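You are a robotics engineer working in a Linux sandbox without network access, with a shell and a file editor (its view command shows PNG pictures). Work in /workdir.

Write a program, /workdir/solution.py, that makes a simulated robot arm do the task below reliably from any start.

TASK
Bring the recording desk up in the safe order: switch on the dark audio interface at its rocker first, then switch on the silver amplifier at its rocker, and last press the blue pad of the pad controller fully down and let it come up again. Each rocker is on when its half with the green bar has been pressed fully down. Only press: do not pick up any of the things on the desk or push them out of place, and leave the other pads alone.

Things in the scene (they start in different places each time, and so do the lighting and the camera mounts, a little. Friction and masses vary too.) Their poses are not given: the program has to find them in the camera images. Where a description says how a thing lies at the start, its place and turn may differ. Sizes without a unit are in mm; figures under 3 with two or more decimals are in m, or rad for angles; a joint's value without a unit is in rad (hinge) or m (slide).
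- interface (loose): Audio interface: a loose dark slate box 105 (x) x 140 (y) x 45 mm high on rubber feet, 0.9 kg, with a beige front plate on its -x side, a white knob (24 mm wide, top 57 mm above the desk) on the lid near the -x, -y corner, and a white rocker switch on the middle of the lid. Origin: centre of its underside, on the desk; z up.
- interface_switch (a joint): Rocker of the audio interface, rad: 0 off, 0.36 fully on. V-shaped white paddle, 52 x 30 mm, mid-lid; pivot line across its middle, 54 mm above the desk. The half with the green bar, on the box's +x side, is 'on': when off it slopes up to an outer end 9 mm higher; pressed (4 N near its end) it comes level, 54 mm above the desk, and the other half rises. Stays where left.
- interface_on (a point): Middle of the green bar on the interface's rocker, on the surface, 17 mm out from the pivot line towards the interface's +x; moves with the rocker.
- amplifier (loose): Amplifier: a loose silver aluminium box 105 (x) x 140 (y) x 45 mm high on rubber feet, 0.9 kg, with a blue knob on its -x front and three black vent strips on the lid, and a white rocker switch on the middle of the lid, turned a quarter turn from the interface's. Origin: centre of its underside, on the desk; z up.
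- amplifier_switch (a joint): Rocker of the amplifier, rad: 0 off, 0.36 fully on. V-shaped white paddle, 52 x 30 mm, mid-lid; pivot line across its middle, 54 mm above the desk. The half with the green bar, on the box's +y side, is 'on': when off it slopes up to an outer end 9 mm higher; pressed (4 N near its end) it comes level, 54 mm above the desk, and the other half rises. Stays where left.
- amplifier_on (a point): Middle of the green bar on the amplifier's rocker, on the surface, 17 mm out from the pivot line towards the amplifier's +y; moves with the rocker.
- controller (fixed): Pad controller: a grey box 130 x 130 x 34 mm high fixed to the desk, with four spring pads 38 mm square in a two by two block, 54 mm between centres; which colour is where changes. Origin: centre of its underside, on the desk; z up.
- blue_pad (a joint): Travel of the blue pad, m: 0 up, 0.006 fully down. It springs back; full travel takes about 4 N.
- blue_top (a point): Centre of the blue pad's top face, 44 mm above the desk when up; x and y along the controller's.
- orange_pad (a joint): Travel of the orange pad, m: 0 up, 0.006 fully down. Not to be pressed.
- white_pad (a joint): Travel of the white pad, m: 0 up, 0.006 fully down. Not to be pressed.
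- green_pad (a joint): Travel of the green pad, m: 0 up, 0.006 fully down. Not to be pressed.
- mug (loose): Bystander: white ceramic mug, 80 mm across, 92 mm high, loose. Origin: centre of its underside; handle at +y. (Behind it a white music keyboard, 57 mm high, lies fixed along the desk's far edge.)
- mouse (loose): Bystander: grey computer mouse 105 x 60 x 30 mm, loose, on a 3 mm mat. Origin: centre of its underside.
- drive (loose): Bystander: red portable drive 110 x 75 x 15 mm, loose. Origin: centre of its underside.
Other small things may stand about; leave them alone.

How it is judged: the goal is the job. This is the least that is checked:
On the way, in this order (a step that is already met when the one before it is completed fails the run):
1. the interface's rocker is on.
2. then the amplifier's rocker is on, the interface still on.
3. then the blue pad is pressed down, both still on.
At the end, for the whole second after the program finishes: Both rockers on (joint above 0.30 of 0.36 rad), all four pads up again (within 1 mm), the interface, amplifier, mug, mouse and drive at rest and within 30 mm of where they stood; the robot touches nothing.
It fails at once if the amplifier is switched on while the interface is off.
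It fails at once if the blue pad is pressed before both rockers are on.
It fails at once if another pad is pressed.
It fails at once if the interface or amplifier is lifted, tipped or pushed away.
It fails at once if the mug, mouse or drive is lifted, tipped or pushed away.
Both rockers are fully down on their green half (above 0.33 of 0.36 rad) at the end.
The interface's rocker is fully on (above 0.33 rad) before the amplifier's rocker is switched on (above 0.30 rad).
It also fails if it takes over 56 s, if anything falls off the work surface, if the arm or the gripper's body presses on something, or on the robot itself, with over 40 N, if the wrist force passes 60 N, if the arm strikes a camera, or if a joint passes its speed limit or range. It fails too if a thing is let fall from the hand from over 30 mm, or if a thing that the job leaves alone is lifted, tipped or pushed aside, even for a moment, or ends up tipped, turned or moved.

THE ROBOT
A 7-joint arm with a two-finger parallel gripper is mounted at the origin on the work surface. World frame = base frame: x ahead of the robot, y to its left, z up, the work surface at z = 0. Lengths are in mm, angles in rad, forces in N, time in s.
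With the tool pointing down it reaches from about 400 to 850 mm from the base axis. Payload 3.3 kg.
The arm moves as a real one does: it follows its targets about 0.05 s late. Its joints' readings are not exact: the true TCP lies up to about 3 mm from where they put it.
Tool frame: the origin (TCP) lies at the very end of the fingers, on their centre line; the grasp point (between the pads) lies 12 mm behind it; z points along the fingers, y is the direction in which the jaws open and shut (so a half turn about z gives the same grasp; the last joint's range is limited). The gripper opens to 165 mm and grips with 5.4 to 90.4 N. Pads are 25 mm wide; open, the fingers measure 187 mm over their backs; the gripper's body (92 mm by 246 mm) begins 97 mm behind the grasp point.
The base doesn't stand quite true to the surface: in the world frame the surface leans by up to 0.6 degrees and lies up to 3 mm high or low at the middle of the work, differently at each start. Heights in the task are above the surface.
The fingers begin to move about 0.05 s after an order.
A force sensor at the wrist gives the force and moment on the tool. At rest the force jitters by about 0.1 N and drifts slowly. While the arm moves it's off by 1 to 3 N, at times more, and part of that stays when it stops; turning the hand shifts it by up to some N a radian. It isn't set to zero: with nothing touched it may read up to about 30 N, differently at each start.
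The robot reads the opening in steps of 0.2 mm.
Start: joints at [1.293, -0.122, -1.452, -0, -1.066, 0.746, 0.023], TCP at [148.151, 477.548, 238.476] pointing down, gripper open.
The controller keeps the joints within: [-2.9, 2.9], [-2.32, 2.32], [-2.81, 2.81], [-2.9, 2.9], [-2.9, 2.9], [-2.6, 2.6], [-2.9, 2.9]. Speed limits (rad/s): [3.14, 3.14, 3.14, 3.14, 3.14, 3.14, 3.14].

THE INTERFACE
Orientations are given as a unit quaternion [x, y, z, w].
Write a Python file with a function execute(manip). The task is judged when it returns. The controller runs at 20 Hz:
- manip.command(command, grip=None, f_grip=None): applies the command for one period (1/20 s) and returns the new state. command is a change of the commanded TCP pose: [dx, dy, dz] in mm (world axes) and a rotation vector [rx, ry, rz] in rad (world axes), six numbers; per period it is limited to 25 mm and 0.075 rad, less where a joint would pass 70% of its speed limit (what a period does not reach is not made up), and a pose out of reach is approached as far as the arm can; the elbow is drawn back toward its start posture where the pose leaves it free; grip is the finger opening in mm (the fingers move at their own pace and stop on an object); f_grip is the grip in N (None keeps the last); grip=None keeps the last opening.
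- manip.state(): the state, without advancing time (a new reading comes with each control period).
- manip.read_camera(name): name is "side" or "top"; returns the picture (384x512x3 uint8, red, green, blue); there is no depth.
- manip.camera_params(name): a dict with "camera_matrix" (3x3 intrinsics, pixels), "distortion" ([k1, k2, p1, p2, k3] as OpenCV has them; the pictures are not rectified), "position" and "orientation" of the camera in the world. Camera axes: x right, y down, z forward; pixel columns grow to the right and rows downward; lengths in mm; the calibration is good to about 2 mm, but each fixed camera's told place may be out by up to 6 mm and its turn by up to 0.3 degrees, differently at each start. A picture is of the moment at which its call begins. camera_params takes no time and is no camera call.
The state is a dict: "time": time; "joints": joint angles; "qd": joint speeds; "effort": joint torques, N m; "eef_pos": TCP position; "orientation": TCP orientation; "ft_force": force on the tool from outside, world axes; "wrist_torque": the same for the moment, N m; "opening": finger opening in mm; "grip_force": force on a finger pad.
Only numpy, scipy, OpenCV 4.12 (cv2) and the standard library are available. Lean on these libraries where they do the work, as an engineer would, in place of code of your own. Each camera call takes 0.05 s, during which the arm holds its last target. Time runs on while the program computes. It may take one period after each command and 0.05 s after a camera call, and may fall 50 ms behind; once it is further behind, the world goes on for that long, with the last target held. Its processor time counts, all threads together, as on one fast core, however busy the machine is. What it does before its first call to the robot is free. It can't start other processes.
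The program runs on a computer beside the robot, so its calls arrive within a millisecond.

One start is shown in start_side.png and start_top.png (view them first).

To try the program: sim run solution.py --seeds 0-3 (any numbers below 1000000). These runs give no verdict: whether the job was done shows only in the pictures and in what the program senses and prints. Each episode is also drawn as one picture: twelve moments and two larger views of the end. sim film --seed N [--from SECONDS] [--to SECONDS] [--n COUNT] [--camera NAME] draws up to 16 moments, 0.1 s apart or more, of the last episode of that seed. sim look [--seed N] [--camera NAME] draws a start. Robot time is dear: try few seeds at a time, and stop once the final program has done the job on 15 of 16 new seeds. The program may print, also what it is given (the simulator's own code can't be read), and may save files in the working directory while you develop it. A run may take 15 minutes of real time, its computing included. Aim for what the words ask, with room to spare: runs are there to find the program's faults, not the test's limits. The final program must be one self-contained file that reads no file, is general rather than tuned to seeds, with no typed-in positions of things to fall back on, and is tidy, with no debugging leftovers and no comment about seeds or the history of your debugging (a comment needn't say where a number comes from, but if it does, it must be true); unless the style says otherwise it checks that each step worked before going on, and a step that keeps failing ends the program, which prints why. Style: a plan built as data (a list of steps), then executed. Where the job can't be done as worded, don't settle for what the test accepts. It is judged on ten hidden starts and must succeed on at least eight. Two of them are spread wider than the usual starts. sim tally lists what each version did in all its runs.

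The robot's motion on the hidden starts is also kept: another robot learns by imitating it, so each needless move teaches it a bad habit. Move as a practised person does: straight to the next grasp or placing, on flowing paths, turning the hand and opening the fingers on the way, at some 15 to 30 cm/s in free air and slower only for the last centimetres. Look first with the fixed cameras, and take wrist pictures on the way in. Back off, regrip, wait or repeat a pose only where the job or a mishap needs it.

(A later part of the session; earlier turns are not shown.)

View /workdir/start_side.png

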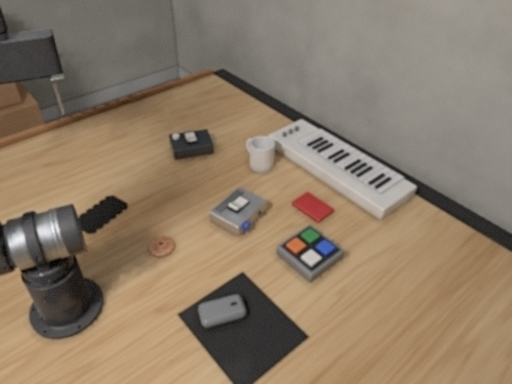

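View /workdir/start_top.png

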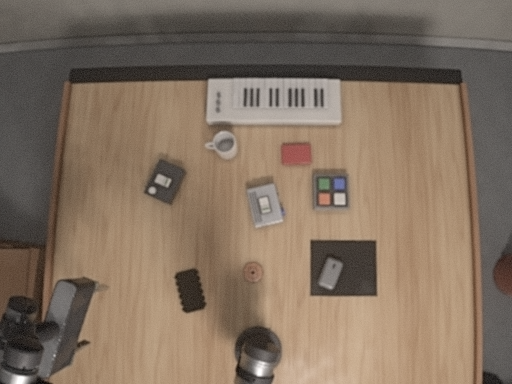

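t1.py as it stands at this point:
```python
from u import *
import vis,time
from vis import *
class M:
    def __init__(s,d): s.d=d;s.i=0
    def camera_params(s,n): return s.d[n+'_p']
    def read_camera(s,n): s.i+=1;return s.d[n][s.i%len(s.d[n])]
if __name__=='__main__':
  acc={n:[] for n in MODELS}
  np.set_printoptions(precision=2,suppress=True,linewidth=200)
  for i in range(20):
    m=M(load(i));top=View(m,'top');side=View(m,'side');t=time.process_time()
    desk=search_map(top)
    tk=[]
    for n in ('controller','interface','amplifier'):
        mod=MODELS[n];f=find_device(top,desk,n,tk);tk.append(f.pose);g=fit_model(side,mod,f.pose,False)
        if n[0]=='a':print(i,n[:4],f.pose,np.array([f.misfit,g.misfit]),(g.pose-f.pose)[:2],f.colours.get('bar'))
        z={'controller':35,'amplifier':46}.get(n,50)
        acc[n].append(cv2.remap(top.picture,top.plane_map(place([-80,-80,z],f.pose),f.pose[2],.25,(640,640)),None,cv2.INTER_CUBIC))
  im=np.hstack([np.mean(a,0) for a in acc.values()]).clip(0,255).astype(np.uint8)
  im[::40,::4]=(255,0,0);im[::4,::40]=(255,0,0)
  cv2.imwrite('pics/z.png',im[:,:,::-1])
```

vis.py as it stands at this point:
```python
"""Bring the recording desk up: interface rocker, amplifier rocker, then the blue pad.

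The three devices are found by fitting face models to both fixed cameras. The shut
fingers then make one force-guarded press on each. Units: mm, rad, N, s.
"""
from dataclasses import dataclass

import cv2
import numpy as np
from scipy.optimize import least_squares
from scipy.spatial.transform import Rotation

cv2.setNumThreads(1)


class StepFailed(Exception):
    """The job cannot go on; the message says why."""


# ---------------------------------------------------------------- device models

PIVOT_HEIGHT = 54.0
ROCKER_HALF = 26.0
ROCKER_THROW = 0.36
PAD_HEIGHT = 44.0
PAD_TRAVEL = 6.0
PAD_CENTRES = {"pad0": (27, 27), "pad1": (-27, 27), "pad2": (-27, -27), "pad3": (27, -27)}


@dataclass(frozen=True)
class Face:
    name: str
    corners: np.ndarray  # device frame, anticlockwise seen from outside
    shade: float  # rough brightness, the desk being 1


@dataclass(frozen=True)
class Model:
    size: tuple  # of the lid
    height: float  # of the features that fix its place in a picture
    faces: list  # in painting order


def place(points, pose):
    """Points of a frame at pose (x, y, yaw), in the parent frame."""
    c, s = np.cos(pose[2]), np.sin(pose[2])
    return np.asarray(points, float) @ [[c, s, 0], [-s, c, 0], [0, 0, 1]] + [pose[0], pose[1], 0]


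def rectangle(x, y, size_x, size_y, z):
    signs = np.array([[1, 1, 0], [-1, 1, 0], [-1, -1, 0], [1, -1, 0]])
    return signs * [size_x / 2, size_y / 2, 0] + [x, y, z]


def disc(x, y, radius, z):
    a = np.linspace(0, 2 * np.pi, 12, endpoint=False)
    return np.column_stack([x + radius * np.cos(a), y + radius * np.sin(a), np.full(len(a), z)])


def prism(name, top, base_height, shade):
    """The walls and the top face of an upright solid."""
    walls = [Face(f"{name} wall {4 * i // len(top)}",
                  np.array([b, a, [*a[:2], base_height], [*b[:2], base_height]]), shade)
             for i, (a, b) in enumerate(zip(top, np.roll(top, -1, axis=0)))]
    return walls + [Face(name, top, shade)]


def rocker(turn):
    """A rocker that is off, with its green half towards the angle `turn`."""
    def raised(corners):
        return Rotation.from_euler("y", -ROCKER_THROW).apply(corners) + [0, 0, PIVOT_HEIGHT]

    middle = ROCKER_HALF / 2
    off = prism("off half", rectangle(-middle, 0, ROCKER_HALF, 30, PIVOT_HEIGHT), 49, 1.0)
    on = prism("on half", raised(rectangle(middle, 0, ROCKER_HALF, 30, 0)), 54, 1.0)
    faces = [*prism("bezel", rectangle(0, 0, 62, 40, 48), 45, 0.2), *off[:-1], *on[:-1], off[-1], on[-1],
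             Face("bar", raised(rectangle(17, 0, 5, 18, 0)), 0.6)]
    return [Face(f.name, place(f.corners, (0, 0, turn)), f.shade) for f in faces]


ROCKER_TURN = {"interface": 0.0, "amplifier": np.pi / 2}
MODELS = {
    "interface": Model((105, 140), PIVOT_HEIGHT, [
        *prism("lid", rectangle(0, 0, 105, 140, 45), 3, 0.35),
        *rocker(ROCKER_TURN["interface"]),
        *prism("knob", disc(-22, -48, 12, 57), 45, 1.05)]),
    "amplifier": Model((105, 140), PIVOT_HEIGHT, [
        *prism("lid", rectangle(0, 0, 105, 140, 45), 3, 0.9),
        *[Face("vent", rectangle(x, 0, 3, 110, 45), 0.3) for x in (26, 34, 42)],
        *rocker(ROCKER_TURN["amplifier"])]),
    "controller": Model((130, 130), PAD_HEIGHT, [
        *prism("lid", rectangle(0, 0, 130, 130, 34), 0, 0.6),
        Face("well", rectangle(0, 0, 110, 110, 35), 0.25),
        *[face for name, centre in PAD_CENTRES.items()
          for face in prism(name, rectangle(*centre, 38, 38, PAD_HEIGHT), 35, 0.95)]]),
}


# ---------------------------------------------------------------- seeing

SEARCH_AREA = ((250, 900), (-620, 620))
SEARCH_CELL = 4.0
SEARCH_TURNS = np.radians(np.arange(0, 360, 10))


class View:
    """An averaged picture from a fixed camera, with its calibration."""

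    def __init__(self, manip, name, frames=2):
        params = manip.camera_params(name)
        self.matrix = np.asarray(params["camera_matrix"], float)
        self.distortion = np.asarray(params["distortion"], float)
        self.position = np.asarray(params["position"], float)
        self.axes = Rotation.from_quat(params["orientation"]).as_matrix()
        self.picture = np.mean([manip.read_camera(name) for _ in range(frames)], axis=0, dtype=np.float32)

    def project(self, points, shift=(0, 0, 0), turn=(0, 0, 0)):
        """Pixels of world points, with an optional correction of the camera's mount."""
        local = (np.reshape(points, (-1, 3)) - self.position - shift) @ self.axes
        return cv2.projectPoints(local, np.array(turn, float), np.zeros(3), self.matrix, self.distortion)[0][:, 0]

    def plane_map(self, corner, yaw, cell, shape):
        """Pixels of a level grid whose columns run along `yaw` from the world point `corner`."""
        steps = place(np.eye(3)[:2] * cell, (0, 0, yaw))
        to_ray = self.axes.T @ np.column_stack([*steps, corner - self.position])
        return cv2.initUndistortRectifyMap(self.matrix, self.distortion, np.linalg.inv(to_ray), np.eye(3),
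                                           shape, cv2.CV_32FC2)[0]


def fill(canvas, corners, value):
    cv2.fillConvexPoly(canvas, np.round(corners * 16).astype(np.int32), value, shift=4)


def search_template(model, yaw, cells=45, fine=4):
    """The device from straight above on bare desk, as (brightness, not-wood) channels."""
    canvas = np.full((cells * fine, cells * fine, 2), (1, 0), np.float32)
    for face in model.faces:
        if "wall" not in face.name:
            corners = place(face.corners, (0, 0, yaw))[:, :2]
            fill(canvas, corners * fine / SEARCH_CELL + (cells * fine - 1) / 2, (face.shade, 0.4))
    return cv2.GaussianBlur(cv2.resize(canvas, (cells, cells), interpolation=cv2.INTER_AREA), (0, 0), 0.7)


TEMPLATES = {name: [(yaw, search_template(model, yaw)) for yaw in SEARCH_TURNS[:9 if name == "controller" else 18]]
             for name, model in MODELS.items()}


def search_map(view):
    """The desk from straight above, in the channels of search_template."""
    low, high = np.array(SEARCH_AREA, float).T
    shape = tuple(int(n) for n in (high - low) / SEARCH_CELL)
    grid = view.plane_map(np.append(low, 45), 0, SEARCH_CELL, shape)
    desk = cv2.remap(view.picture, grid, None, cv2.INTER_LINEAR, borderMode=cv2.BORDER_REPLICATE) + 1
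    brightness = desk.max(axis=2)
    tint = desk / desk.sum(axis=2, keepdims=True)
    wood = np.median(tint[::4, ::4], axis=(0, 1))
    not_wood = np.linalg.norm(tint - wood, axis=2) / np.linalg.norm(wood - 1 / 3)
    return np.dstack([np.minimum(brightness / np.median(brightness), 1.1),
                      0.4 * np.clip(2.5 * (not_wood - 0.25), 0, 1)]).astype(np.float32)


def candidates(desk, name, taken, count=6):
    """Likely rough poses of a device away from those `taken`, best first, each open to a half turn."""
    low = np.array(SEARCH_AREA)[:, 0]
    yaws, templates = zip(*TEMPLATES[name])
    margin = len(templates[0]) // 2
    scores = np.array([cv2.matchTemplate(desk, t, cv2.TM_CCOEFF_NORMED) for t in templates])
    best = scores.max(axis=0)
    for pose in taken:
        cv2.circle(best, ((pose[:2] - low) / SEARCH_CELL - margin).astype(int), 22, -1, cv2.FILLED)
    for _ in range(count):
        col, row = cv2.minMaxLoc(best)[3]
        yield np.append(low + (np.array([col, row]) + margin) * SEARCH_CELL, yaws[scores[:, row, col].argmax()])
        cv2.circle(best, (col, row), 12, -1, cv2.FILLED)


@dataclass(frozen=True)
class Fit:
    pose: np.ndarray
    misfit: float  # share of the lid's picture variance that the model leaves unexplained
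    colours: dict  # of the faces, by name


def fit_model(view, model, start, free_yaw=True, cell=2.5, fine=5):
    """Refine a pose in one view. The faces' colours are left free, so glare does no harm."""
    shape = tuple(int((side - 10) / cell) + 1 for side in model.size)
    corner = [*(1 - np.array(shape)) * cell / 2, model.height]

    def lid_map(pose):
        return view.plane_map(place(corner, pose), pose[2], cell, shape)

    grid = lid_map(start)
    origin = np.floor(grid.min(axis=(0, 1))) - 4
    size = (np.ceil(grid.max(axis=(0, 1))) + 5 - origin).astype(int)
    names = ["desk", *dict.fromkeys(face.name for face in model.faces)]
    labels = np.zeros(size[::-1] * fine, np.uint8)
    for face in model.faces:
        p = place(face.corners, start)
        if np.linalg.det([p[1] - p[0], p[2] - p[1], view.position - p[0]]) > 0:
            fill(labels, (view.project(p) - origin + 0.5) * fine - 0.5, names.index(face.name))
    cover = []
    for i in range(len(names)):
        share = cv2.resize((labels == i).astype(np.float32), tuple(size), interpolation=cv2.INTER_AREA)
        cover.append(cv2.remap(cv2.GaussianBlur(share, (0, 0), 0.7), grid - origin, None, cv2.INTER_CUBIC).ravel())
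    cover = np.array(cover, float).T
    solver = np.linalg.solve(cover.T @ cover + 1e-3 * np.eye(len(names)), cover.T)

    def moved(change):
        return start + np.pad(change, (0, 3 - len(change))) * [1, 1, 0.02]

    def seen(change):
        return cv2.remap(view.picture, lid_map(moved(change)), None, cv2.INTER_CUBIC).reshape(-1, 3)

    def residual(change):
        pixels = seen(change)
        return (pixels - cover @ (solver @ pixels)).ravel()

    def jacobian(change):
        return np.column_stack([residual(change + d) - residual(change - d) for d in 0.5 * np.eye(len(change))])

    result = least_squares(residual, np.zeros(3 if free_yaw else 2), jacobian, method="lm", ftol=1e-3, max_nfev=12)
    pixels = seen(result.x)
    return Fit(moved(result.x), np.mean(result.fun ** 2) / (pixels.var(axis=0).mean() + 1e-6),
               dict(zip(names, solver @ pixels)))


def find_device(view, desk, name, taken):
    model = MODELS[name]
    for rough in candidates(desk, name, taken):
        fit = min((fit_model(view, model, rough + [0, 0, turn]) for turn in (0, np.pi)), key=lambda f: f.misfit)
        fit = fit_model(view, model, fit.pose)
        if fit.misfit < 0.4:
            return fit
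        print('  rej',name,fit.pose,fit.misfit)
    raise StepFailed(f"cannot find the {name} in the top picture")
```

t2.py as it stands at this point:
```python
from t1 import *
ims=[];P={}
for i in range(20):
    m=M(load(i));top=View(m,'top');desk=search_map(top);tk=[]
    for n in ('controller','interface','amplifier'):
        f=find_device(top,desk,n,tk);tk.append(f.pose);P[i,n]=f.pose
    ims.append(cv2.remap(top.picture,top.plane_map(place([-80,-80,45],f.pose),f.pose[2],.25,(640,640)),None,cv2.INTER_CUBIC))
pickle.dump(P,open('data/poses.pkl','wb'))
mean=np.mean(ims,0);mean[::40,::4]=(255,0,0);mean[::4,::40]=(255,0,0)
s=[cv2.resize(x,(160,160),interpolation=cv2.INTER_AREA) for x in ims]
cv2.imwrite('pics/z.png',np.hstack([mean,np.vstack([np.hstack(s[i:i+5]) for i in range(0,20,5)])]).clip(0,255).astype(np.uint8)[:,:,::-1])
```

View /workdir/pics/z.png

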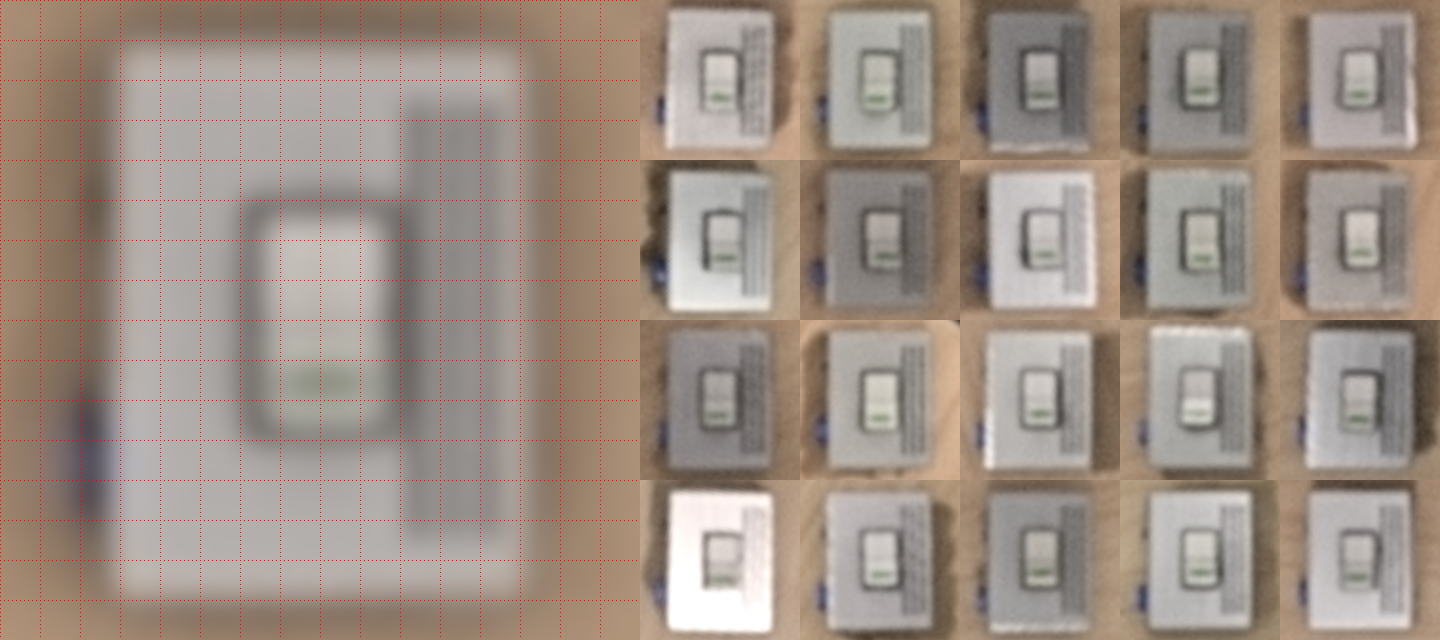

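```bash
cd /workdir; python3 - <<'E'
s=open('vis.py').read()
s=s.replace('''    cover = np.array(cover, float).T
    solver = np.linalg.solve(cover.T @ cover + 1e-3 * np.eye(len(names)), cover.T)
''','''    u, v = (w.ravel() for w in np.meshgrid(*(np.linspace(-1, 1, n) for n in shape)))
    sheen = np.column_stack([u, v, u * u, u * v, v * v])
    cover = np.column_stack([*cover, sheen * cover[names.index("lid")][:, None]])
    solver = np.linalg.solve(cover.T @ cover + 1e-3 * np.eye(cover.shape[1]), cover.T)
''')
s=s.replace('''    return Fit(moved(result.x), np.mean(result.fun ** 2) / (pixels.var(axis=0).mean() + 1e-6),
               dict(zip(names, solver @ pixels)))''','''    smooth = np.column_stack([sheen, np.ones(len(sheen))])
    detail = pixels - smooth @ np.linalg.lstsq(smooth, pixels, rcond=None)[0]
    misfit = (np.sum(result.fun ** 2) + 1e-9) / (np.sum(detail ** 2) + 1e-9)
    return Fit(moved(result.x), misfit, dict(zip(names, solver @ pixels)))''')
s=s.replace("(side - 10)","(side - 14)")
open('vis.py','w').write(s)
E
cat > t3.py <<'E'
from t1 import M,load,pickle,np
import types,sys
P=pickle.load(open('data/poses.pkl','rb'));src=open('vis.py').read();D=[load(i) for i in range(20)]
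def ev(p,names):
    s=src.replace("dtype=np.float32)\n\n    def project","dtype=np.float32)**%(g)g\n\n    def project"%p).replace("share, (0, 0), 0.7","share, (0, 0), %(b)g"%p)
    s=s.replace("62, 40, 48","%(bx)g,%(by)g,%(bz)g"%p).replace("3, 110, 45","3,%(vl)g,45"%p).replace("(26, 34, 42)","(%(vc)g-%(vs)g,%(vc)g,%(vc)g+%(vs)g)"%p).replace("-22, -48","%(kx)g,%(ky)g"%p).replace("110, 110","%(w)g,%(w)g"%p)
    m=types.ModuleType('m');sys.modules['m']=m;exec(s,m.__dict__);out=[]
    for i in range(0,20):
        for c in('top','side'):
            v=m.View(M(D[i]),c)
            for n in names:
                if (i,n,c) not in P:P[i,n,c]=m.fit_model(v,m.MODELS[n],P[i,n],False).pose
                out.append(m.fit_model(v,m.MODELS[n],P[i,n,c]).misfit)
    return np.reshape(out,(20,-1))
p=dict(g=1,b=.7,bx=62,by=40,bz=48,vl=110,vc=34,vs=8,kx=-22,ky=-48,w=110)
A=['amplifier']
for k,vals,n in[('g',(1,1.6,2.2),A+['interface']),('b',(.6,.7,.8,.9,1),A+['interface']),('bx',(58,60,62,64),A),('by',(36,38,40,42),A),('bz',(46,48,50),A),('vl',(106,110,114),A),('vc',(32,33,34,35),A),('vs',(7,8,9),A),('kx',(-21,-22,-23),['interface']),('ky',(-47,-48,-49),['interface']),('w',(108,110,112,114),['controller'])]:
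    r=[ev({**p,k:v},n) for v in vals];print(k,[(v,x.mean(0).round(3).tolist()) for v,x in zip(vals,r)]);p[k]=vals[np.argmin([np.log(x).mean() for x in r])]
print(p,ev(p,A+['interface','controller']).round(2).T)
E
OMP_NUM_THREADS=1 python3 t3.py
```

```text
g [(1, [0.144, 0.032, 0.099, 0.066]), (1.6, [0.135, 0.022, 0.092, 0.048]), (2.2, [0.131, 0.019, 0.093, 0.041])]
b [(0.6, [0.158, 0.02, 0.106, 0.049]), (0.7, [0.131, 0.019, 0.093, 0.041]), (0.8, [0.117, 0.02, 0.085, 0.036]), (0.9, [0.113, 0.024, 0.08, 0.034]), (1, [0.116, 0.028, 0.078, 0.033])]
bx [(58, [0.111, 0.082]), (60, [0.109, 0.08]), (62, [0.113, 0.08]), (64, [0.126, 0.083])]
by [(36, [0.161, 0.085]), (38, [0.126, 0.081]), (40, [0.109, 0.08]), (42, [0.103, 0.08])]
bz [(46, [0.109, 0.082]), (48, [0.103, 0.08]), (50, [0.101, 0.083])]
vl [(106, [0.106, 0.08]), (110, [0.103, 0.08]), (114, [0.108, 0.083])]
vc [(32, [0.105, 0.078]), (33, [0.1, 0.078]), (34, [0.103, 0.08]), (35, [0.115, 0.084])]
vs [(7, [0.118, 0.083]), (8, [0.1, 0.078]), (9, [0.094, 0.076])]
kx [(-21, [0.023, 0.031]), (-22, [0.023, 0.034]), (-23, [0.027, 0.041])]
ky [(-47, [0.024, 0.032]), (-48, [0.023, 0.031]), (-49, [0.027, 0.034])]
w [(108, [0.026, 0.263]), (110, [0.025, 0.265]), (112, [0.026, 0.268]), (114, [0.027, 0.272])]
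{'g': 2.2, 'b': 0.9, 'bx': 60, 'by': 42, 'bz': 48, 'vl': 110, 'vc': 33, 'vs': 9, 'kx': -21, 'ky': -48, 'w': 110} [[0.12 0.13 0.08 0.06 0.09 0.13 0.1  0.1  0.08 0.05 0.08 0.07 0.07 0.09
  0.14 0.11 0.07 0.06 0.09 0.15]
 [0.02 0.02 0.02 0.03 0.03 0.03 0.02 0.02 0.03 0.02 0.02 0.01 0.03 0.01
  0.02 0.02 0.03 0.02 0.02 0.03]
 [0.02 0.03 0.03 0.02 0.02 0.02 0.02 0.03 0.02 0.03 0.03 0.02 0.03 0.04
  0.03 0.02 0.03 0.02 0.03 0.03]
 [0.07 0.49 0.04 0.09 0.04 0.03 0.03 0.05 0.09 0.09 0.06 0.06 0.04 0.06
  0.05 0.05 0.02 0.04 0.07 0.05]
 [0.03 0.06 0.04 0.07 0.01 0.02 0.01 0.03 0.04 0.05 0.02 0.02 0.03 0.03
  0.03 0.03 0.02 0.01 0.02 0.04]
 [0.29 0.71 0.24 0.15 0.02 0.03 0.25 0.33 0.27 0.59 0.43 0.22 0.43 0.33
  0.19 0.26 0.06 0.25 0.22 0.04]]
```

```bash
cd /workdir; cat > solution.py <<'E'
"""Bring the recording desk up: interface rocker, amplifier rocker, then the blue pad.

The three devices are found by fitting face models to the pictures of both fixed
cameras. The shut fingers then make one force-guarded press on each, and every press
is checked by the stroke felt before its hard stop. Units: mm, rad, N, s.
"""
from dataclasses import dataclass
from typing import Callable, Optional

import cv2
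import numpy as np
from scipy.interpolate import BSpline, CubicHermiteSpline
from scipy.optimize import least_squares
from scipy.spatial.transform import Rotation

cv2.setNumThreads(1)


class StepFailed(Exception):
    """The job cannot go on; the message says why."""


# ---------------------------------------------------------------- device models

LID_HEIGHT = 45.0
PIVOT_HEIGHT = 54.0
ROCKER_HALF = 26.0
ROCKER_THROW = 0.36
ROCKER_STROKE = 9.0
ROCKER_TURN = {"interface": 0.0, "amplifier": np.pi / 2}  # direction of the green half
PAD_HEIGHT = 44.0
PAD_STROKE = 6.0
PAD_CENTRES = {"pad 1": (27, 27), "pad 2": (-27, 27), "pad 3": (-27, -27), "pad 4": (27, -27)}


@dataclass(frozen=True)
class Face:
    name: str
    corners: np.ndarray  # device frame, anticlockwise seen from outside
    shade: float  # rough brightness, the desk being 1


@dataclass(frozen=True)
class Model:
    size: tuple  # of the lid
    height: float  # of the features that fix its place in a picture
    faces: list  # in painting order


def place(points, pose):
    """Points of a frame at pose (x, y, yaw), in the parent frame."""
    c, s = np.cos(pose[2]), np.sin(pose[2])
    return np.asarray(points, float) @ [[c, s, 0], [-s, c, 0], [0, 0, 1]] + [pose[0], pose[1], 0]


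def rectangle(x, y, size_x, size_y, z):
    signs = np.array([[1, 1, 0], [-1, 1, 0], [-1, -1, 0], [1, -1, 0]])
    return signs * [size_x / 2, size_y / 2, 0] + [x, y, z]


def disc(x, y, radius, z):
    a = np.linspace(0, 2 * np.pi, 12, endpoint=False)
    return np.column_stack([x + radius * np.cos(a), y + radius * np.sin(a), np.full(len(a), z)])


def prism(name, top, base_height, shade):
    """The walls and, last, the top face of an upright solid."""
    walls = [Face(f"{name} wall {4 * i // len(top)}",
                  np.array([b, a, [*a[:2], base_height], [*b[:2], base_height]]), shade)
             for i, (a, b) in enumerate(zip(top, np.roll(top, -1, axis=0)))]
    return walls + [Face(name, top, shade)]


def rocker(device, angle):
    """The faces of a device's rocker at a joint angle."""
    def tilted(x, length, width, tilt):
        return Rotation.from_euler("y", tilt).apply(rectangle(x, 0, length, width, 0)) + [0, 0, PIVOT_HEIGHT]

    *off_walls, off_top = prism("off half", tilted(-ROCKER_HALF / 2, ROCKER_HALF, 30, angle), 51, 1.0)
    *on_walls, on_top = prism("on half", tilted(ROCKER_HALF / 2, ROCKER_HALF, 30, angle - ROCKER_THROW), 51, 1.0)
    faces = [*prism("bezel", rectangle(0, 0, 60, 42, 48), LID_HEIGHT, 0.2), *off_walls, *on_walls,
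             off_top, on_top, Face("bar", tilted(17, 5, 18, angle - ROCKER_THROW), 0.6)]
    return [Face(f.name, place(f.corners, (0, 0, ROCKER_TURN[device])), f.shade) for f in faces]


def interface_model(angle=0.0):
    return Model((105, 140), PIVOT_HEIGHT, [
        *prism("lid", rectangle(0, 0, 105, 140, LID_HEIGHT), 3, 0.35),
        *rocker("interface", angle),
        *prism("knob", disc(-21, -48, 12, 57), LID_HEIGHT, 1.05)])


def amplifier_model(angle=0.0):
    return Model((105, 140), PIVOT_HEIGHT, [
        *prism("lid", rectangle(0, 0, 105, 140, LID_HEIGHT), 3, 0.95),
        *[Face("vent", rectangle(x, 0, 3, 110, LID_HEIGHT), 0.5) for x in (24, 33, 42)],
        *rocker("amplifier", angle)])


def controller_model():
    return Model((130, 130), PAD_HEIGHT, [
        *prism("lid", rectangle(0, 0, 130, 130, 34), 0, 0.6),
        Face("well", rectangle(0, 0, 110, 110, 35), 0.25),
        *[face for name, centre in PAD_CENTRES.items()
          for face in prism(name, rectangle(*centre, 38, 38, PAD_HEIGHT), 35, 0.95)]])


BUILDERS = {"controller": controller_model, "interface": interface_model, "amplifier": amplifier_model}
MODELS = {name: build() for name, build in BUILDERS.items()}  # the most distinctive first


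# ---------------------------------------------------------------- seeing

GAMMA = 2.2
LENS_BLUR = 0.9  # pixels
SEARCH_LOW = np.array([200.0, -680.0])  # the part of the desk that is searched
SEARCH_HIGH = np.array([940.0, 680.0])
SEARCH_CELL = 4.0
SURE_MISFIT = 0.2
WORST_MISFIT = 0.35
WORST_DISAGREEMENT = 35.0  # between the places that the two cameras give


class View:
    """An averaged picture from a fixed camera, in linear light, with its calibration."""

    def __init__(self, manip, name, frames=2):
        params = manip.camera_params(name)
        self.matrix = np.asarray(params["camera_matrix"], float)
        self.distortion = np.asarray(params["distortion"], float)
        self.position = np.asarray(params["position"], float)
        self.axes = Rotation.from_quat(params["orientation"]).as_matrix()
        mean = np.mean([manip.read_camera(name) for _ in range(frames)], axis=0, dtype=np.float32)
        self.picture = ((mean + 1) / 256) ** GAMMA

    def project(self, points, shift=(0, 0, 0), turn=(0, 0, 0)):
        """Pixels of world points, with an optional correction of the camera's mount."""
        local = (np.reshape(points, (-1, 3)) - self.position - shift) @ self.axes
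        return cv2.projectPoints(local, np.array(turn, float), np.zeros(3), self.matrix, self.distortion)[0][:, 0]

    def plane_map(self, corner, yaw, cell, shape):
        """Pixels of a level grid that starts at the world point `corner` and is turned by `yaw`."""
        steps = place(np.eye(3)[:2] * cell, (0, 0, yaw))
        to_ray = self.axes.T @ np.column_stack([*steps, corner - self.position])
        return cv2.initUndistortRectifyMap(self.matrix, self.distortion, np.linalg.inv(to_ray), np.eye(3),
                                           shape, cv2.CV_32FC2)[0]


def fill(canvas, corners, value):
    cv2.fillConvexPoly(canvas, np.round(corners * 16).astype(np.int32), value, shift=4)


def search_template(model, yaw, cells=45, fine=4):
    """The device from straight above on bare desk, as (brightness, not-wood) channels."""
    canvas = np.full((cells * fine, cells * fine, 2), (1, 0), np.float32)
    for face in model.faces:
        if "wall" not in face.name:
            corners = place(face.corners, (0, 0, yaw))[:, :2]
            fill(canvas, corners * fine / SEARCH_CELL + (cells * fine - 1) / 2, (face.shade, 0.4))
    return cv2.GaussianBlur(cv2.resize(canvas, (cells, cells), interpolation=cv2.INTER_AREA), (0, 0), 0.7)


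SEARCH_YAWS = np.radians(np.arange(0, 180, 10))
TEMPLATES = {name: [search_template(model, yaw) for yaw in SEARCH_YAWS] for name, model in MODELS.items()}


def search_map(view):
    """The desk from straight above, in the channels of search_template."""
    shape = tuple(int(n) for n in (SEARCH_HIGH - SEARCH_LOW) / SEARCH_CELL)
    grid = view.plane_map(np.append(SEARCH_LOW, LID_HEIGHT), 0, SEARCH_CELL, shape)
    desk = cv2.remap(view.picture, grid, None, cv2.INTER_LINEAR, borderMode=cv2.BORDER_REPLICATE) ** (1 / GAMMA)
    brightness = desk.max(axis=2)
    tint = desk / desk.sum(axis=2, keepdims=True)
    wood = np.median(tint[::4, ::4], axis=(0, 1))
    not_wood = np.linalg.norm(tint - wood, axis=2) / np.linalg.norm(wood - 1 / 3)
    return np.dstack([np.minimum(brightness / np.median(brightness), 1.1),
                      0.4 * np.clip(2.5 * (not_wood - 0.25), 0, 1)]).astype(np.float32)


def candidates(desk, name, taken, count=10):
    """Likely rough poses of a device away from those `taken`, best first."""
    margin = len(TEMPLATES[name][0]) // 2
    scores = np.array([cv2.matchTemplate(desk, t, cv2.TM_CCOEFF_NORMED) for t in TEMPLATES[name]])
    best = scores.max(axis=0)
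    for pose in taken:
        cv2.circle(best, ((pose[:2] - SEARCH_LOW) / SEARCH_CELL - margin).astype(int), 22, -1, cv2.FILLED)
    for _ in range(count):
        col, row = cv2.minMaxLoc(best)[3]
        centre = SEARCH_LOW + (np.array([col, row]) + margin) * SEARCH_CELL
        yield np.append(centre, SEARCH_YAWS[scores[:, row, col].argmax()])
        cv2.circle(best, (col, row), 12, -1, cv2.FILLED)


def face_cover(view, model, pose, grid, fine=5):
    """By face name, the share that the face has in the picture at each pixel position of `grid`."""
    origin = np.floor(grid.min(axis=(0, 1))) - 4
    size = (np.ceil(grid.max(axis=(0, 1))) + 5 - origin).astype(int)
    names = ["desk", *dict.fromkeys(face.name for face in model.faces)]
    labels = np.zeros(size[::-1] * fine, np.uint8)
    for face in model.faces:
        p = place(face.corners, pose)
        if np.linalg.det([p[1] - p[0], p[2] - p[1], view.position - p[0]]) > 0:
            fill(labels, (view.project(p) - origin + 0.5) * fine - 0.5, names.index(face.name))
    cover = {}
    for label, name in enumerate(names):
        share = cv2.resize((labels == label).astype(np.float32), tuple(size), interpolation=cv2.INTER_AREA)
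        share = cv2.GaussianBlur(share, (0, 0), LENS_BLUR)
        cover[name] = cv2.remap(share, grid - origin, None, cv2.INTER_CUBIC).ravel()
    return cover


@dataclass(frozen=True)
class Fit:
    pose: np.ndarray
    misfit: float  # share of the lid's detail that the model leaves unexplained
    colours: dict  # of the faces, by name


def fit_model(view, model, start, free_yaw=True, cell=2.5, rim=7):
    """Refine a pose in one view. Face colours and the lid's sheen are left free to absorb glare."""
    shape = tuple(int((side - 2 * rim) / cell) + 1 for side in model.size)
    corner = [*(1 - np.array(shape)) * cell / 2, model.height]

    def lid_map(pose):
        return view.plane_map(place(corner, pose), pose[2], cell, shape)

    cover = face_cover(view, model, start, lid_map(start))
    u, v = (w.ravel() for w in np.meshgrid(*(np.linspace(-1, 1, n) for n in shape)))
    smooth = np.column_stack([np.ones_like(u), u, v, u * u, u * v, v * v])
    basis = np.column_stack([*cover.values(), smooth[:, 1:] * cover["lid"][:, None]])
    solver = np.linalg.inv(basis.T @ basis + 1e-3 * np.eye(basis.shape[1])) @ basis.T

    def moved(change):
        return start + np.pad(change, (0, 3 - len(change))) * [1, 1, 0.02]

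    def seen(change):
        return cv2.remap(view.picture, lid_map(moved(change)), None, cv2.INTER_CUBIC).reshape(-1, 3)

    def residual(change):
        pixels = seen(change)
        return (pixels - basis @ (solver @ pixels)).ravel()

    def jacobian(change):
        return np.column_stack([residual(change + d) - residual(change - d) for d in 0.5 * np.eye(len(change))])

    result = least_squares(residual, np.zeros(3 if free_yaw else 2), jacobian,
                           method="lm", x_scale=1.0, ftol=1e-3, max_nfev=15)
    lid = seen(result.x)
    detail = lid - smooth @ np.linalg.lstsq(smooth, lid, rcond=None)[0]
    misfit = (np.sum(result.fun ** 2) + 1e-9) / (np.sum(detail ** 2) + 1e-9)
    return Fit(moved(result.x), misfit, dict(zip(cover, solver @ lid)))


def best_fit(view, model, starts, free_yaw=True):
    """The best of the fits from several starts, fitted once more from where it ended."""
    first = min((fit_model(view, model, start, free_yaw) for start in starts), key=lambda fit: fit.misfit)
    return fit_model(view, model, first.pose, free_yaw)


def find_from_top(view):
    """A fit for each device, from a search of the whole desk."""
    desk = search_map(view)
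    found = {}
    for name, model in MODELS.items():
        fits = []
        for rough in candidates(desk, name, [fit.pose for fit in found.values()]):
            fits.append(best_fit(view, model, [rough, rough + [0, 0, np.pi]]))
            if fits[-1].misfit < SURE_MISFIT:
                break
        found[name] = min(fits, key=lambda fit: fit.misfit)
        if found[name].misfit > WORST_MISFIT:
            raise StepFailed(f"cannot find the {name} in the top picture")
    return found


def find_from_side(view, top_fits):
    """Fits for those devices that the side camera sees clearly."""
    found = {}
    offset = np.zeros(3)
    for name, top in top_fits.items():
        fit = best_fit(view, MODELS[name], [top.pose, top.pose + offset], free_yaw=False)
        if fit.misfit < WORST_MISFIT and np.linalg.norm(fit.pose - top.pose) < WORST_DISAGREEMENT:
            found[name] = fit
            offset = fit.pose - top.pose
    return found


def fuse(views, fits):
    """Device poses that suit both views, given the likely errors of camera mounts and desk."""
    start = {name: fit.pose for name, fit in fits[0].items()}
    middle = np.mean(list(start.values()), axis=0)[:2]
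    mount_spread = np.repeat([3.0, np.radians(0.15)], 3)
    desk_spread = np.array([1.7, np.radians(0.25), np.radians(0.25)])
    pixel_spread = 0.3

    def unpack(x):
        mounts, desk, shifts = np.split(x, [12, 15])
        poses = {name: pose + [*shift, 0] for (name, pose), shift in zip(start.items(), shifts.reshape(-1, 2))}
        return mounts.reshape(2, 6) * mount_spread, desk * desk_spread, poses

    def residual(x):
        mounts, desk, poses = unpack(x)
        errors = [x[:15]]
        for view, view_fits, mount in zip(views, fits, mounts):
            for name, fit in view_fits.items():
                xy, height = poses[name][:2], MODELS[name].height
                expected = view.project([*xy, height + desk @ [1, *(xy - middle)]], mount[:3], mount[3:])
                errors.append((expected - view.project([*fit.pose[:2], height]))[0] / pixel_spread)
        return np.concatenate(errors)

    return unpack(least_squares(residual, np.zeros(15 + 2 * len(start)), method="lm", ftol=1e-3).x)[2]


def survey(manip):
    """The devices' poses by name, and the blue pad's centre in the controller's frame."""
    top, side = View(manip, "top"), View(manip, "side")
    top_fits = find_from_top(top)
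    poses = fuse([top, side], [top_fits, find_from_side(side, top_fits)])
    colours = top_fits["controller"].colours
    blueness = {pad: (colours[pad][2] - colours[pad][:2].max()) / colours[pad].max() for pad in PAD_CENTRES}
    second, bluest = sorted(blueness, key=blueness.get)[-2:]
    if blueness[bluest] < max(blueness[second], 0) + 0.05:
        raise StepFailed("cannot tell which pad is blue")
    return poses, PAD_CENTRES[bluest]


def rocker_looks_on(manip, device, pose):
    """Whether the side picture suits the rocker's being on better than its being half way or off."""
    view = View(manip, "side")
    starts = [pose + [x, y, 0] for x in (-4, 4) for y in (-4, 4)]
    off, half, on = (best_fit(view, BUILDERS[device](share * ROCKER_THROW), starts, free_yaw=False).misfit
                     for share in (0, 0.5, 1))
    return on < min(off, half, WORST_MISFIT)


# ---------------------------------------------------------------- moving

PERIOD = 0.05
CRUISE_HEIGHT = 130.0  # fingertips pass over the mug
VIEWING_HEIGHT = 190.0  # the hand is out of the side camera's way
INNER_REACH = 420.0
CRUISE_SPEED = 280.0
PRESS_SPEED = 20.0
ACCELERATION = 800.0
TURN_SPEED = 1.2
HOVER = 12.0  # above a control, where the slow stroke begins
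TOUCH_FORCE = 1.5
PRESS_FORCE = 11.0
BUMP_FORCE = 25.0


def arch(start, end):
    """Points of a path that rises, crosses at cruising height clear of the base, and comes straight down."""
    rise = np.append(start[:2], max(start[2], CRUISE_HEIGHT))
    drop = np.append(end[:2], CRUISE_HEIGHT)
    bend = 120 / max(np.linalg.norm(drop - rise), 360)
    crossing = rise + np.outer([bend, 0.5, 1 - bend], drop - rise)
    least_radius = min(INNER_REACH, np.hypot(*start[:2]), np.hypot(*end[:2]))
    crossing[:, :2] *= np.maximum(1, least_radius / np.linalg.norm(crossing[:, :2], axis=1, keepdims=True))
    knots = np.pad(np.linspace(0, 1, 6), 2, mode="edge")
    return BSpline(knots, [start, rise, *crossing, drop, end], 2)(np.linspace(0, 1, 300))


def pace(path, end_speed, least_time):
    """One point of the path for each period, starting from rest and easing off in the bends."""
    lengths = np.linalg.norm(np.diff(path, axis=0), axis=1)
    along = np.append(0, np.cumsum(lengths))
    tangent = np.gradient(path, along, axis=0)
    curvature = np.linalg.norm(np.gradient(tangent, along, axis=0), axis=1)
    limit = np.minimum(CRUISE_SPEED ** 2, ACCELERATION / (curvature + 1e-9))
    limit[[0, -1]] = 0, end_speed ** 2
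    speed = np.sqrt((limit + 2 * ACCELERATION * np.abs(along - along[:, None])).min(axis=1))
    times = np.append(0, np.cumsum(2 * lengths / (speed[1:] + speed[:-1])))
    periods = int(np.ceil(max(times[-1], least_time) / PERIOD))
    return CubicHermiteSpline(times, path, tangent * speed[:, None])(np.linspace(0, times[-1], periods + 1)[1:])


class Arm:
    """The arm with its fingers shut and pointing down."""

    def __init__(self, manip):
        self.manip = manip
        self.state = manip.state()
        self.target = np.array(self.state["eef_pos"], float)
        self.attitude = Rotation.from_quat(self.state["orientation"])

    @property
    def yaw(self):
        return self.attitude.as_euler("xyz")[2]

    def step(self, shift, turn=(0, 0, 0)):
        self.state = self.manip.command(np.concatenate([shift, turn]), grip=0, f_grip=20)
        self.target = self.target + shift

    def follow(self, path, yaw, end_speed=0.0):
        """Run along a path, turning the hand to `yaw` on the way."""
        attitude = Rotation.from_euler("xz", [np.pi, yaw])
        turn = (attitude * self.attitude.inv()).as_rotvec()
        turning_share = 0.9
        points = pace(path, end_speed, 1.5 * np.linalg.norm(turn) / TURN_SPEED / turning_share)
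        phase = np.minimum(np.linspace(0, 1 / turning_share, len(points) + 1), 1)
        force = np.array(self.state["ft_force"])
        for point, share in zip(points, np.diff(phase ** 2 * (3 - 2 * phase))):
            self.step(point - self.target, share * turn)
            if np.linalg.norm(self.state["ft_force"] - force) > BUMP_FORCE:
                raise StepFailed("the hand met something on its way")
        self.attitude = attitude

    def approach(self, point, yaw):
        self.follow(arch(self.target, point), yaw, PRESS_SPEED)

    def rise(self, height):
        if height > self.target[2] + 1:
            self.follow(np.linspace(self.target, np.append(self.target[:2], height), 100), self.yaw)

    def press(self, xy, floor):
        """Push down to a hard stop. Returns the stroke felt before it, or 0 if there is none above `floor`."""
        heights, forces = [], []
        load = 0.0
        while load < PRESS_FORCE:
            position = np.asarray(self.state["eef_pos"])
            if min(position[2], self.target[2] + 5) < floor:
                return 0.0
            centring = np.clip(0.15 * (xy - position[:2]), -1, 1) * (load < TOUCH_FORCE)
            speed = PRESS_SPEED * np.interp(load, [4, PRESS_FORCE], [1, 0.3])
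            self.step(np.append(centring, -speed * PERIOD))
            heights.append(self.state["eef_pos"][2])
            forces.append(self.state["ft_force"][2])
            loads = np.array(forces) - np.median(forces[:7])
            load = loads[-1]
        last_free = np.flatnonzero(loads < TOUCH_FORCE)[-1]
        return heights[last_free + 1] - heights[-1]


# ---------------------------------------------------------------- the plan

ROCKER_AIMS = (19.0, 27.0, 11.0)  # out from the pivot: the green bar, then either side of it
HEIGHT_DOUBT = 12.0
WRIST_RANGE = 2.3  # either way from the last joint's middle


@dataclass(frozen=True)
class Press:
    """Press a control fully down, trying its spots in turn until that has worked."""
    title: str
    spots: list  # world x, y
    yaw: float
    bottom: float  # height of the control when fully down
    stroke: float
    least_stroke: float  # that must be felt
    looks_done: Optional[Callable] = None  # judges a repeat, which may have little stroke left to feel

    def run(self, arm):
        for attempt, spot in enumerate(self.spots):
            arm.approach(np.append(spot, self.bottom + self.stroke + HOVER), self.yaw)
            felt = arm.press(spot, self.bottom - HEIGHT_DOUBT)
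            print(f"{self.title}: stroke of {felt:.1f} mm, down to z = {arm.state['eef_pos'][2]:.1f} mm")
            if self.least_stroke < felt < self.stroke + 2.5:
                return
            if attempt and self.looks_done:
                arm.rise(VIEWING_HEIGHT)
                if self.looks_done(arm.manip):
                    return
        arm.rise(CRUISE_HEIGHT)
        raise StepFailed(f"could not {self.title}: no full stroke in {len(self.spots)} presses")


@dataclass(frozen=True)
class Release:
    """Lift the fingers off what they are pressing."""
    title: str
    height: float

    def run(self, arm):
        pressing = arm.state["ft_force"][2]
        arm.rise(self.height)
        if pressing - arm.state["ft_force"][2] < PRESS_FORCE / 2 or arm.state["eef_pos"][2] < self.height - 15:
            raise StepFailed(f"could not {self.title}: the fingers have not come clear")


def hand_yaw(present, spot, wanted):
    """`wanted`, give or take half turns: the nearest to `present` that the wrist allows at `spot`."""
    neutral = np.arctan2(spot[1], spot[0]) + np.pi
    options = [yaw for yaw in wanted % np.pi + np.pi * np.arange(-1, 3) if abs(yaw - neutral) < WRIST_RANGE]
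    return min(options, key=lambda yaw: abs(yaw - present))


def make_plan(poses, blue_centre, start_yaw):
    plan = []
    yaw = start_yaw % (2 * np.pi)
    for device in ("interface", "amplifier"):
        rocker_pose = poses[device] + [0, 0, ROCKER_TURN[device]]
        spots = [place([aim, 0, 0], rocker_pose)[:2] for aim in ROCKER_AIMS]
        # The fingertips' long side lies along the green bar, clear of the half that rises.
        yaw = hand_yaw(yaw, spots[0], rocker_pose[2] + np.pi / 2)
        plan.append(Press(f"switch on the {device}", spots, yaw, PIVOT_HEIGHT, ROCKER_STROKE, least_stroke=5.0,
                          looks_done=partial(rocker_looks_on, device=device, pose=poses[device])))
    spot = place([*blue_centre, 0], poses["controller"])[:2]
    plan.append(Press("press the blue pad", [spot, spot], hand_yaw(yaw, spot, yaw),
                      PAD_HEIGHT - PAD_STROKE, PAD_STROKE, least_stroke=2.0))
    plan.append(Release("let the blue pad come up", PAD_HEIGHT + 50))
    return plan


def execute(manip):
    try:
        poses, blue_centre = survey(manip)
        arm = Arm(manip)
        for step in make_plan(poses, blue_centre, arm.yaw):
            step.run(arm)
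    except StepFailed as reason:
        print(f"Stopped: {reason}")
    else:
        print("The recording desk is up.")
E
sed -i 's/^from typing import/from functools import partial\nfrom typing import/' solution.py
cat > t4.py <<'E'
from t1 import M,load,pickle,time
from solution import *
P=pickle.load(open('data/poses.pkl','rb'));np.set_printoptions(precision=2,suppress=True,linewidth=220)
for i in range(20):
    m=M(load(i));t=time.process_time();top=View(m,'top');side=View(m,'side')
    a=find_from_top(top);b=find_from_side(side,a);p=fuse([top,side],[a,b]);t=time.process_time()-t
    print(i,'%.2f'%t,np.array([f.misfit for f in [*a.values(),*b.values()]]),'flip',np.array([best_fit(top,MODELS[n],[a[n].pose+[0,0,np.pi]]).misfit for n in ROCKER_TURN]),'d%.1f'%max(np.abs(a[n].pose-P[i,n])[:2].max() for n in a),np.concatenate([(p[n]-a[n].pose)[:2] for n in a]).round(1),[bool(rocker_looks_on(m,n,p[n])) for n in ROCKER_TURN],survey(m)[1])
E
OMP_NUM_THREADS=1 python3 t4.py
```

```text
0 0.49 [0.02 0.02 0.12 0.02 0.03 0.06] flip [0.4  0.35] d0.9 [-4.  -0.5 -3.9 -0.9 -3.6 -0.8] [False, False] (-27, 27)
1 0.47 [0.02 0.02 0.13 0.02 0.05 0.08] flip [0.39 0.3 ] d1.4 [ 1.9 -6.8  2.4 -6.8  2.1 -7.5] [False, False] (27, 27)
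2 0.46 [0.02 0.02 0.07 0.02 0.04 0.04] flip [0.33 0.17] d1.3 [-1.5  0.7 -1.7  1.3 -1.3  0.7] [False, False] (27, -27)
3 0.49 [0.01 0.03 0.06 0.03 0.07 0.08] flip [0.4  0.18] d0.7 [-0.1  0.7 -1.1  0.5 -1.3  2. ] [False, False] (27, 27)
4 0.51 [0.02 0.02 0.08 0.02 0.02 0.03] flip [0.34 0.22] d1.1 [ 0.9 -1.6 -1.1 -0.6 -0.7 -0.1] [False, False] (27, 27)
5 0.54 [0.01 0.02 0.09 0.02 0.02 0.03] flip [0.35 0.29] d1.4 [-0.8 -2.4 -0.1 -2.6 -1.6 -0.9] [False, False] (27, -27)
6 0.50 [0.02 0.02 0.1  0.02 0.01 0.03] flip [0.35 0.2 ] d1.0 [1.7 3.  1.2 4.7 3.  3.3] [False, False] (-27, 27)
7 0.46 [0.02 0.02 0.08 0.01 0.03 0.05] flip [0.34 0.28] d1.3 [-1.8  2.4 -2.3  2.3 -1.5  2.2] [False, False] (27, -27)
8 0.48 [0.02 0.02 0.08 0.02 0.02 0.07] flip [0.37 0.26] d1.1 [-1.  -1.9 -0.7 -1.3 -0.8 -0.6] [False, False] (27, -27)
9 0.49 [0.02 0.02 0.04 0.02 0.04 0.02] flip [0.36 0.13] d0.9 [-7.1  1.6 -6.5  1.8 -6.5  1.2] [False, False] (-27, 27)
10 0.50 [0.02 0.02 0.08 0.02 0.02 0.06] flip [0.36 0.21] d1.4 [-1.5  3.5 -1.4  3.1 -0.9  3.5] [False, False] (27, -27)
11 0.48 [0.02 0.01 0.06 0.02 0.03 0.05] flip [0.35 0.22] d1.1 [ 3.6 -0.5  3.6  0.1  4.3 -0. ] [False, False] (27, -27)
12 0.53 [0.02 0.02 0.1  0.02 0.02 0.05] flip [0.38 0.3 ] d0.9 [-3.5  2.3 -1.3  2.5 -2.6  1.5] [False, False] (-27, 27)
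13 0.48 [0.03 0.01 0.08 0.03 0.03 0.06] flip [0.33 0.23] d1.2 [-3.9 -0.2 -4.4 -0.2 -3.9 -0.5] [False, False] (-27, 27)
14 0.48 [0.02 0.02 0.12 0.02 0.02 0.05] flip [0.32 0.27] d1.3 [ 0.5 -2.4  0.6 -1.6  1.6 -2.1] [False, False] (27, -27)
15 0.48 [0.02 0.02 0.1  0.02 0.02 0.05] flip [0.35 0.13] d1.0 [-2.  -3.  -1.7 -2.8 -2.  -3.2] [False, False] (27, -27)
16 0.51 [0.02 0.03 0.06 0.02 0.02 0.03] flip [0.36 0.22] d1.5 [2.9 3.4 4.8 4.2 3.5 2.7] [False, False] (27, 27)
17 0.51 [0.02 0.02 0.06 0.02 0.01 0.03] flip [0.35 0.21] d0.6 [ 2.  -4.5  1.6 -3.5  2.4 -4.9] [False, False] (27, 27)
18 0.48 [0.03 0.02 0.09 0.03 0.02 0.07] flip [0.26 0.32] d0.7 [-0.8  0.9 -0.9  1.3 -0.6  0.2] [False, False] (-27, 27)
19 0.48 [0.02 0.03 0.12 0.03 0.02 0.06] flip [0.38 0.34] d1.1 [-0.5 -1.7 -1.1 -1.7 -0.2 -2.6] [False, False] (27, -27)
```

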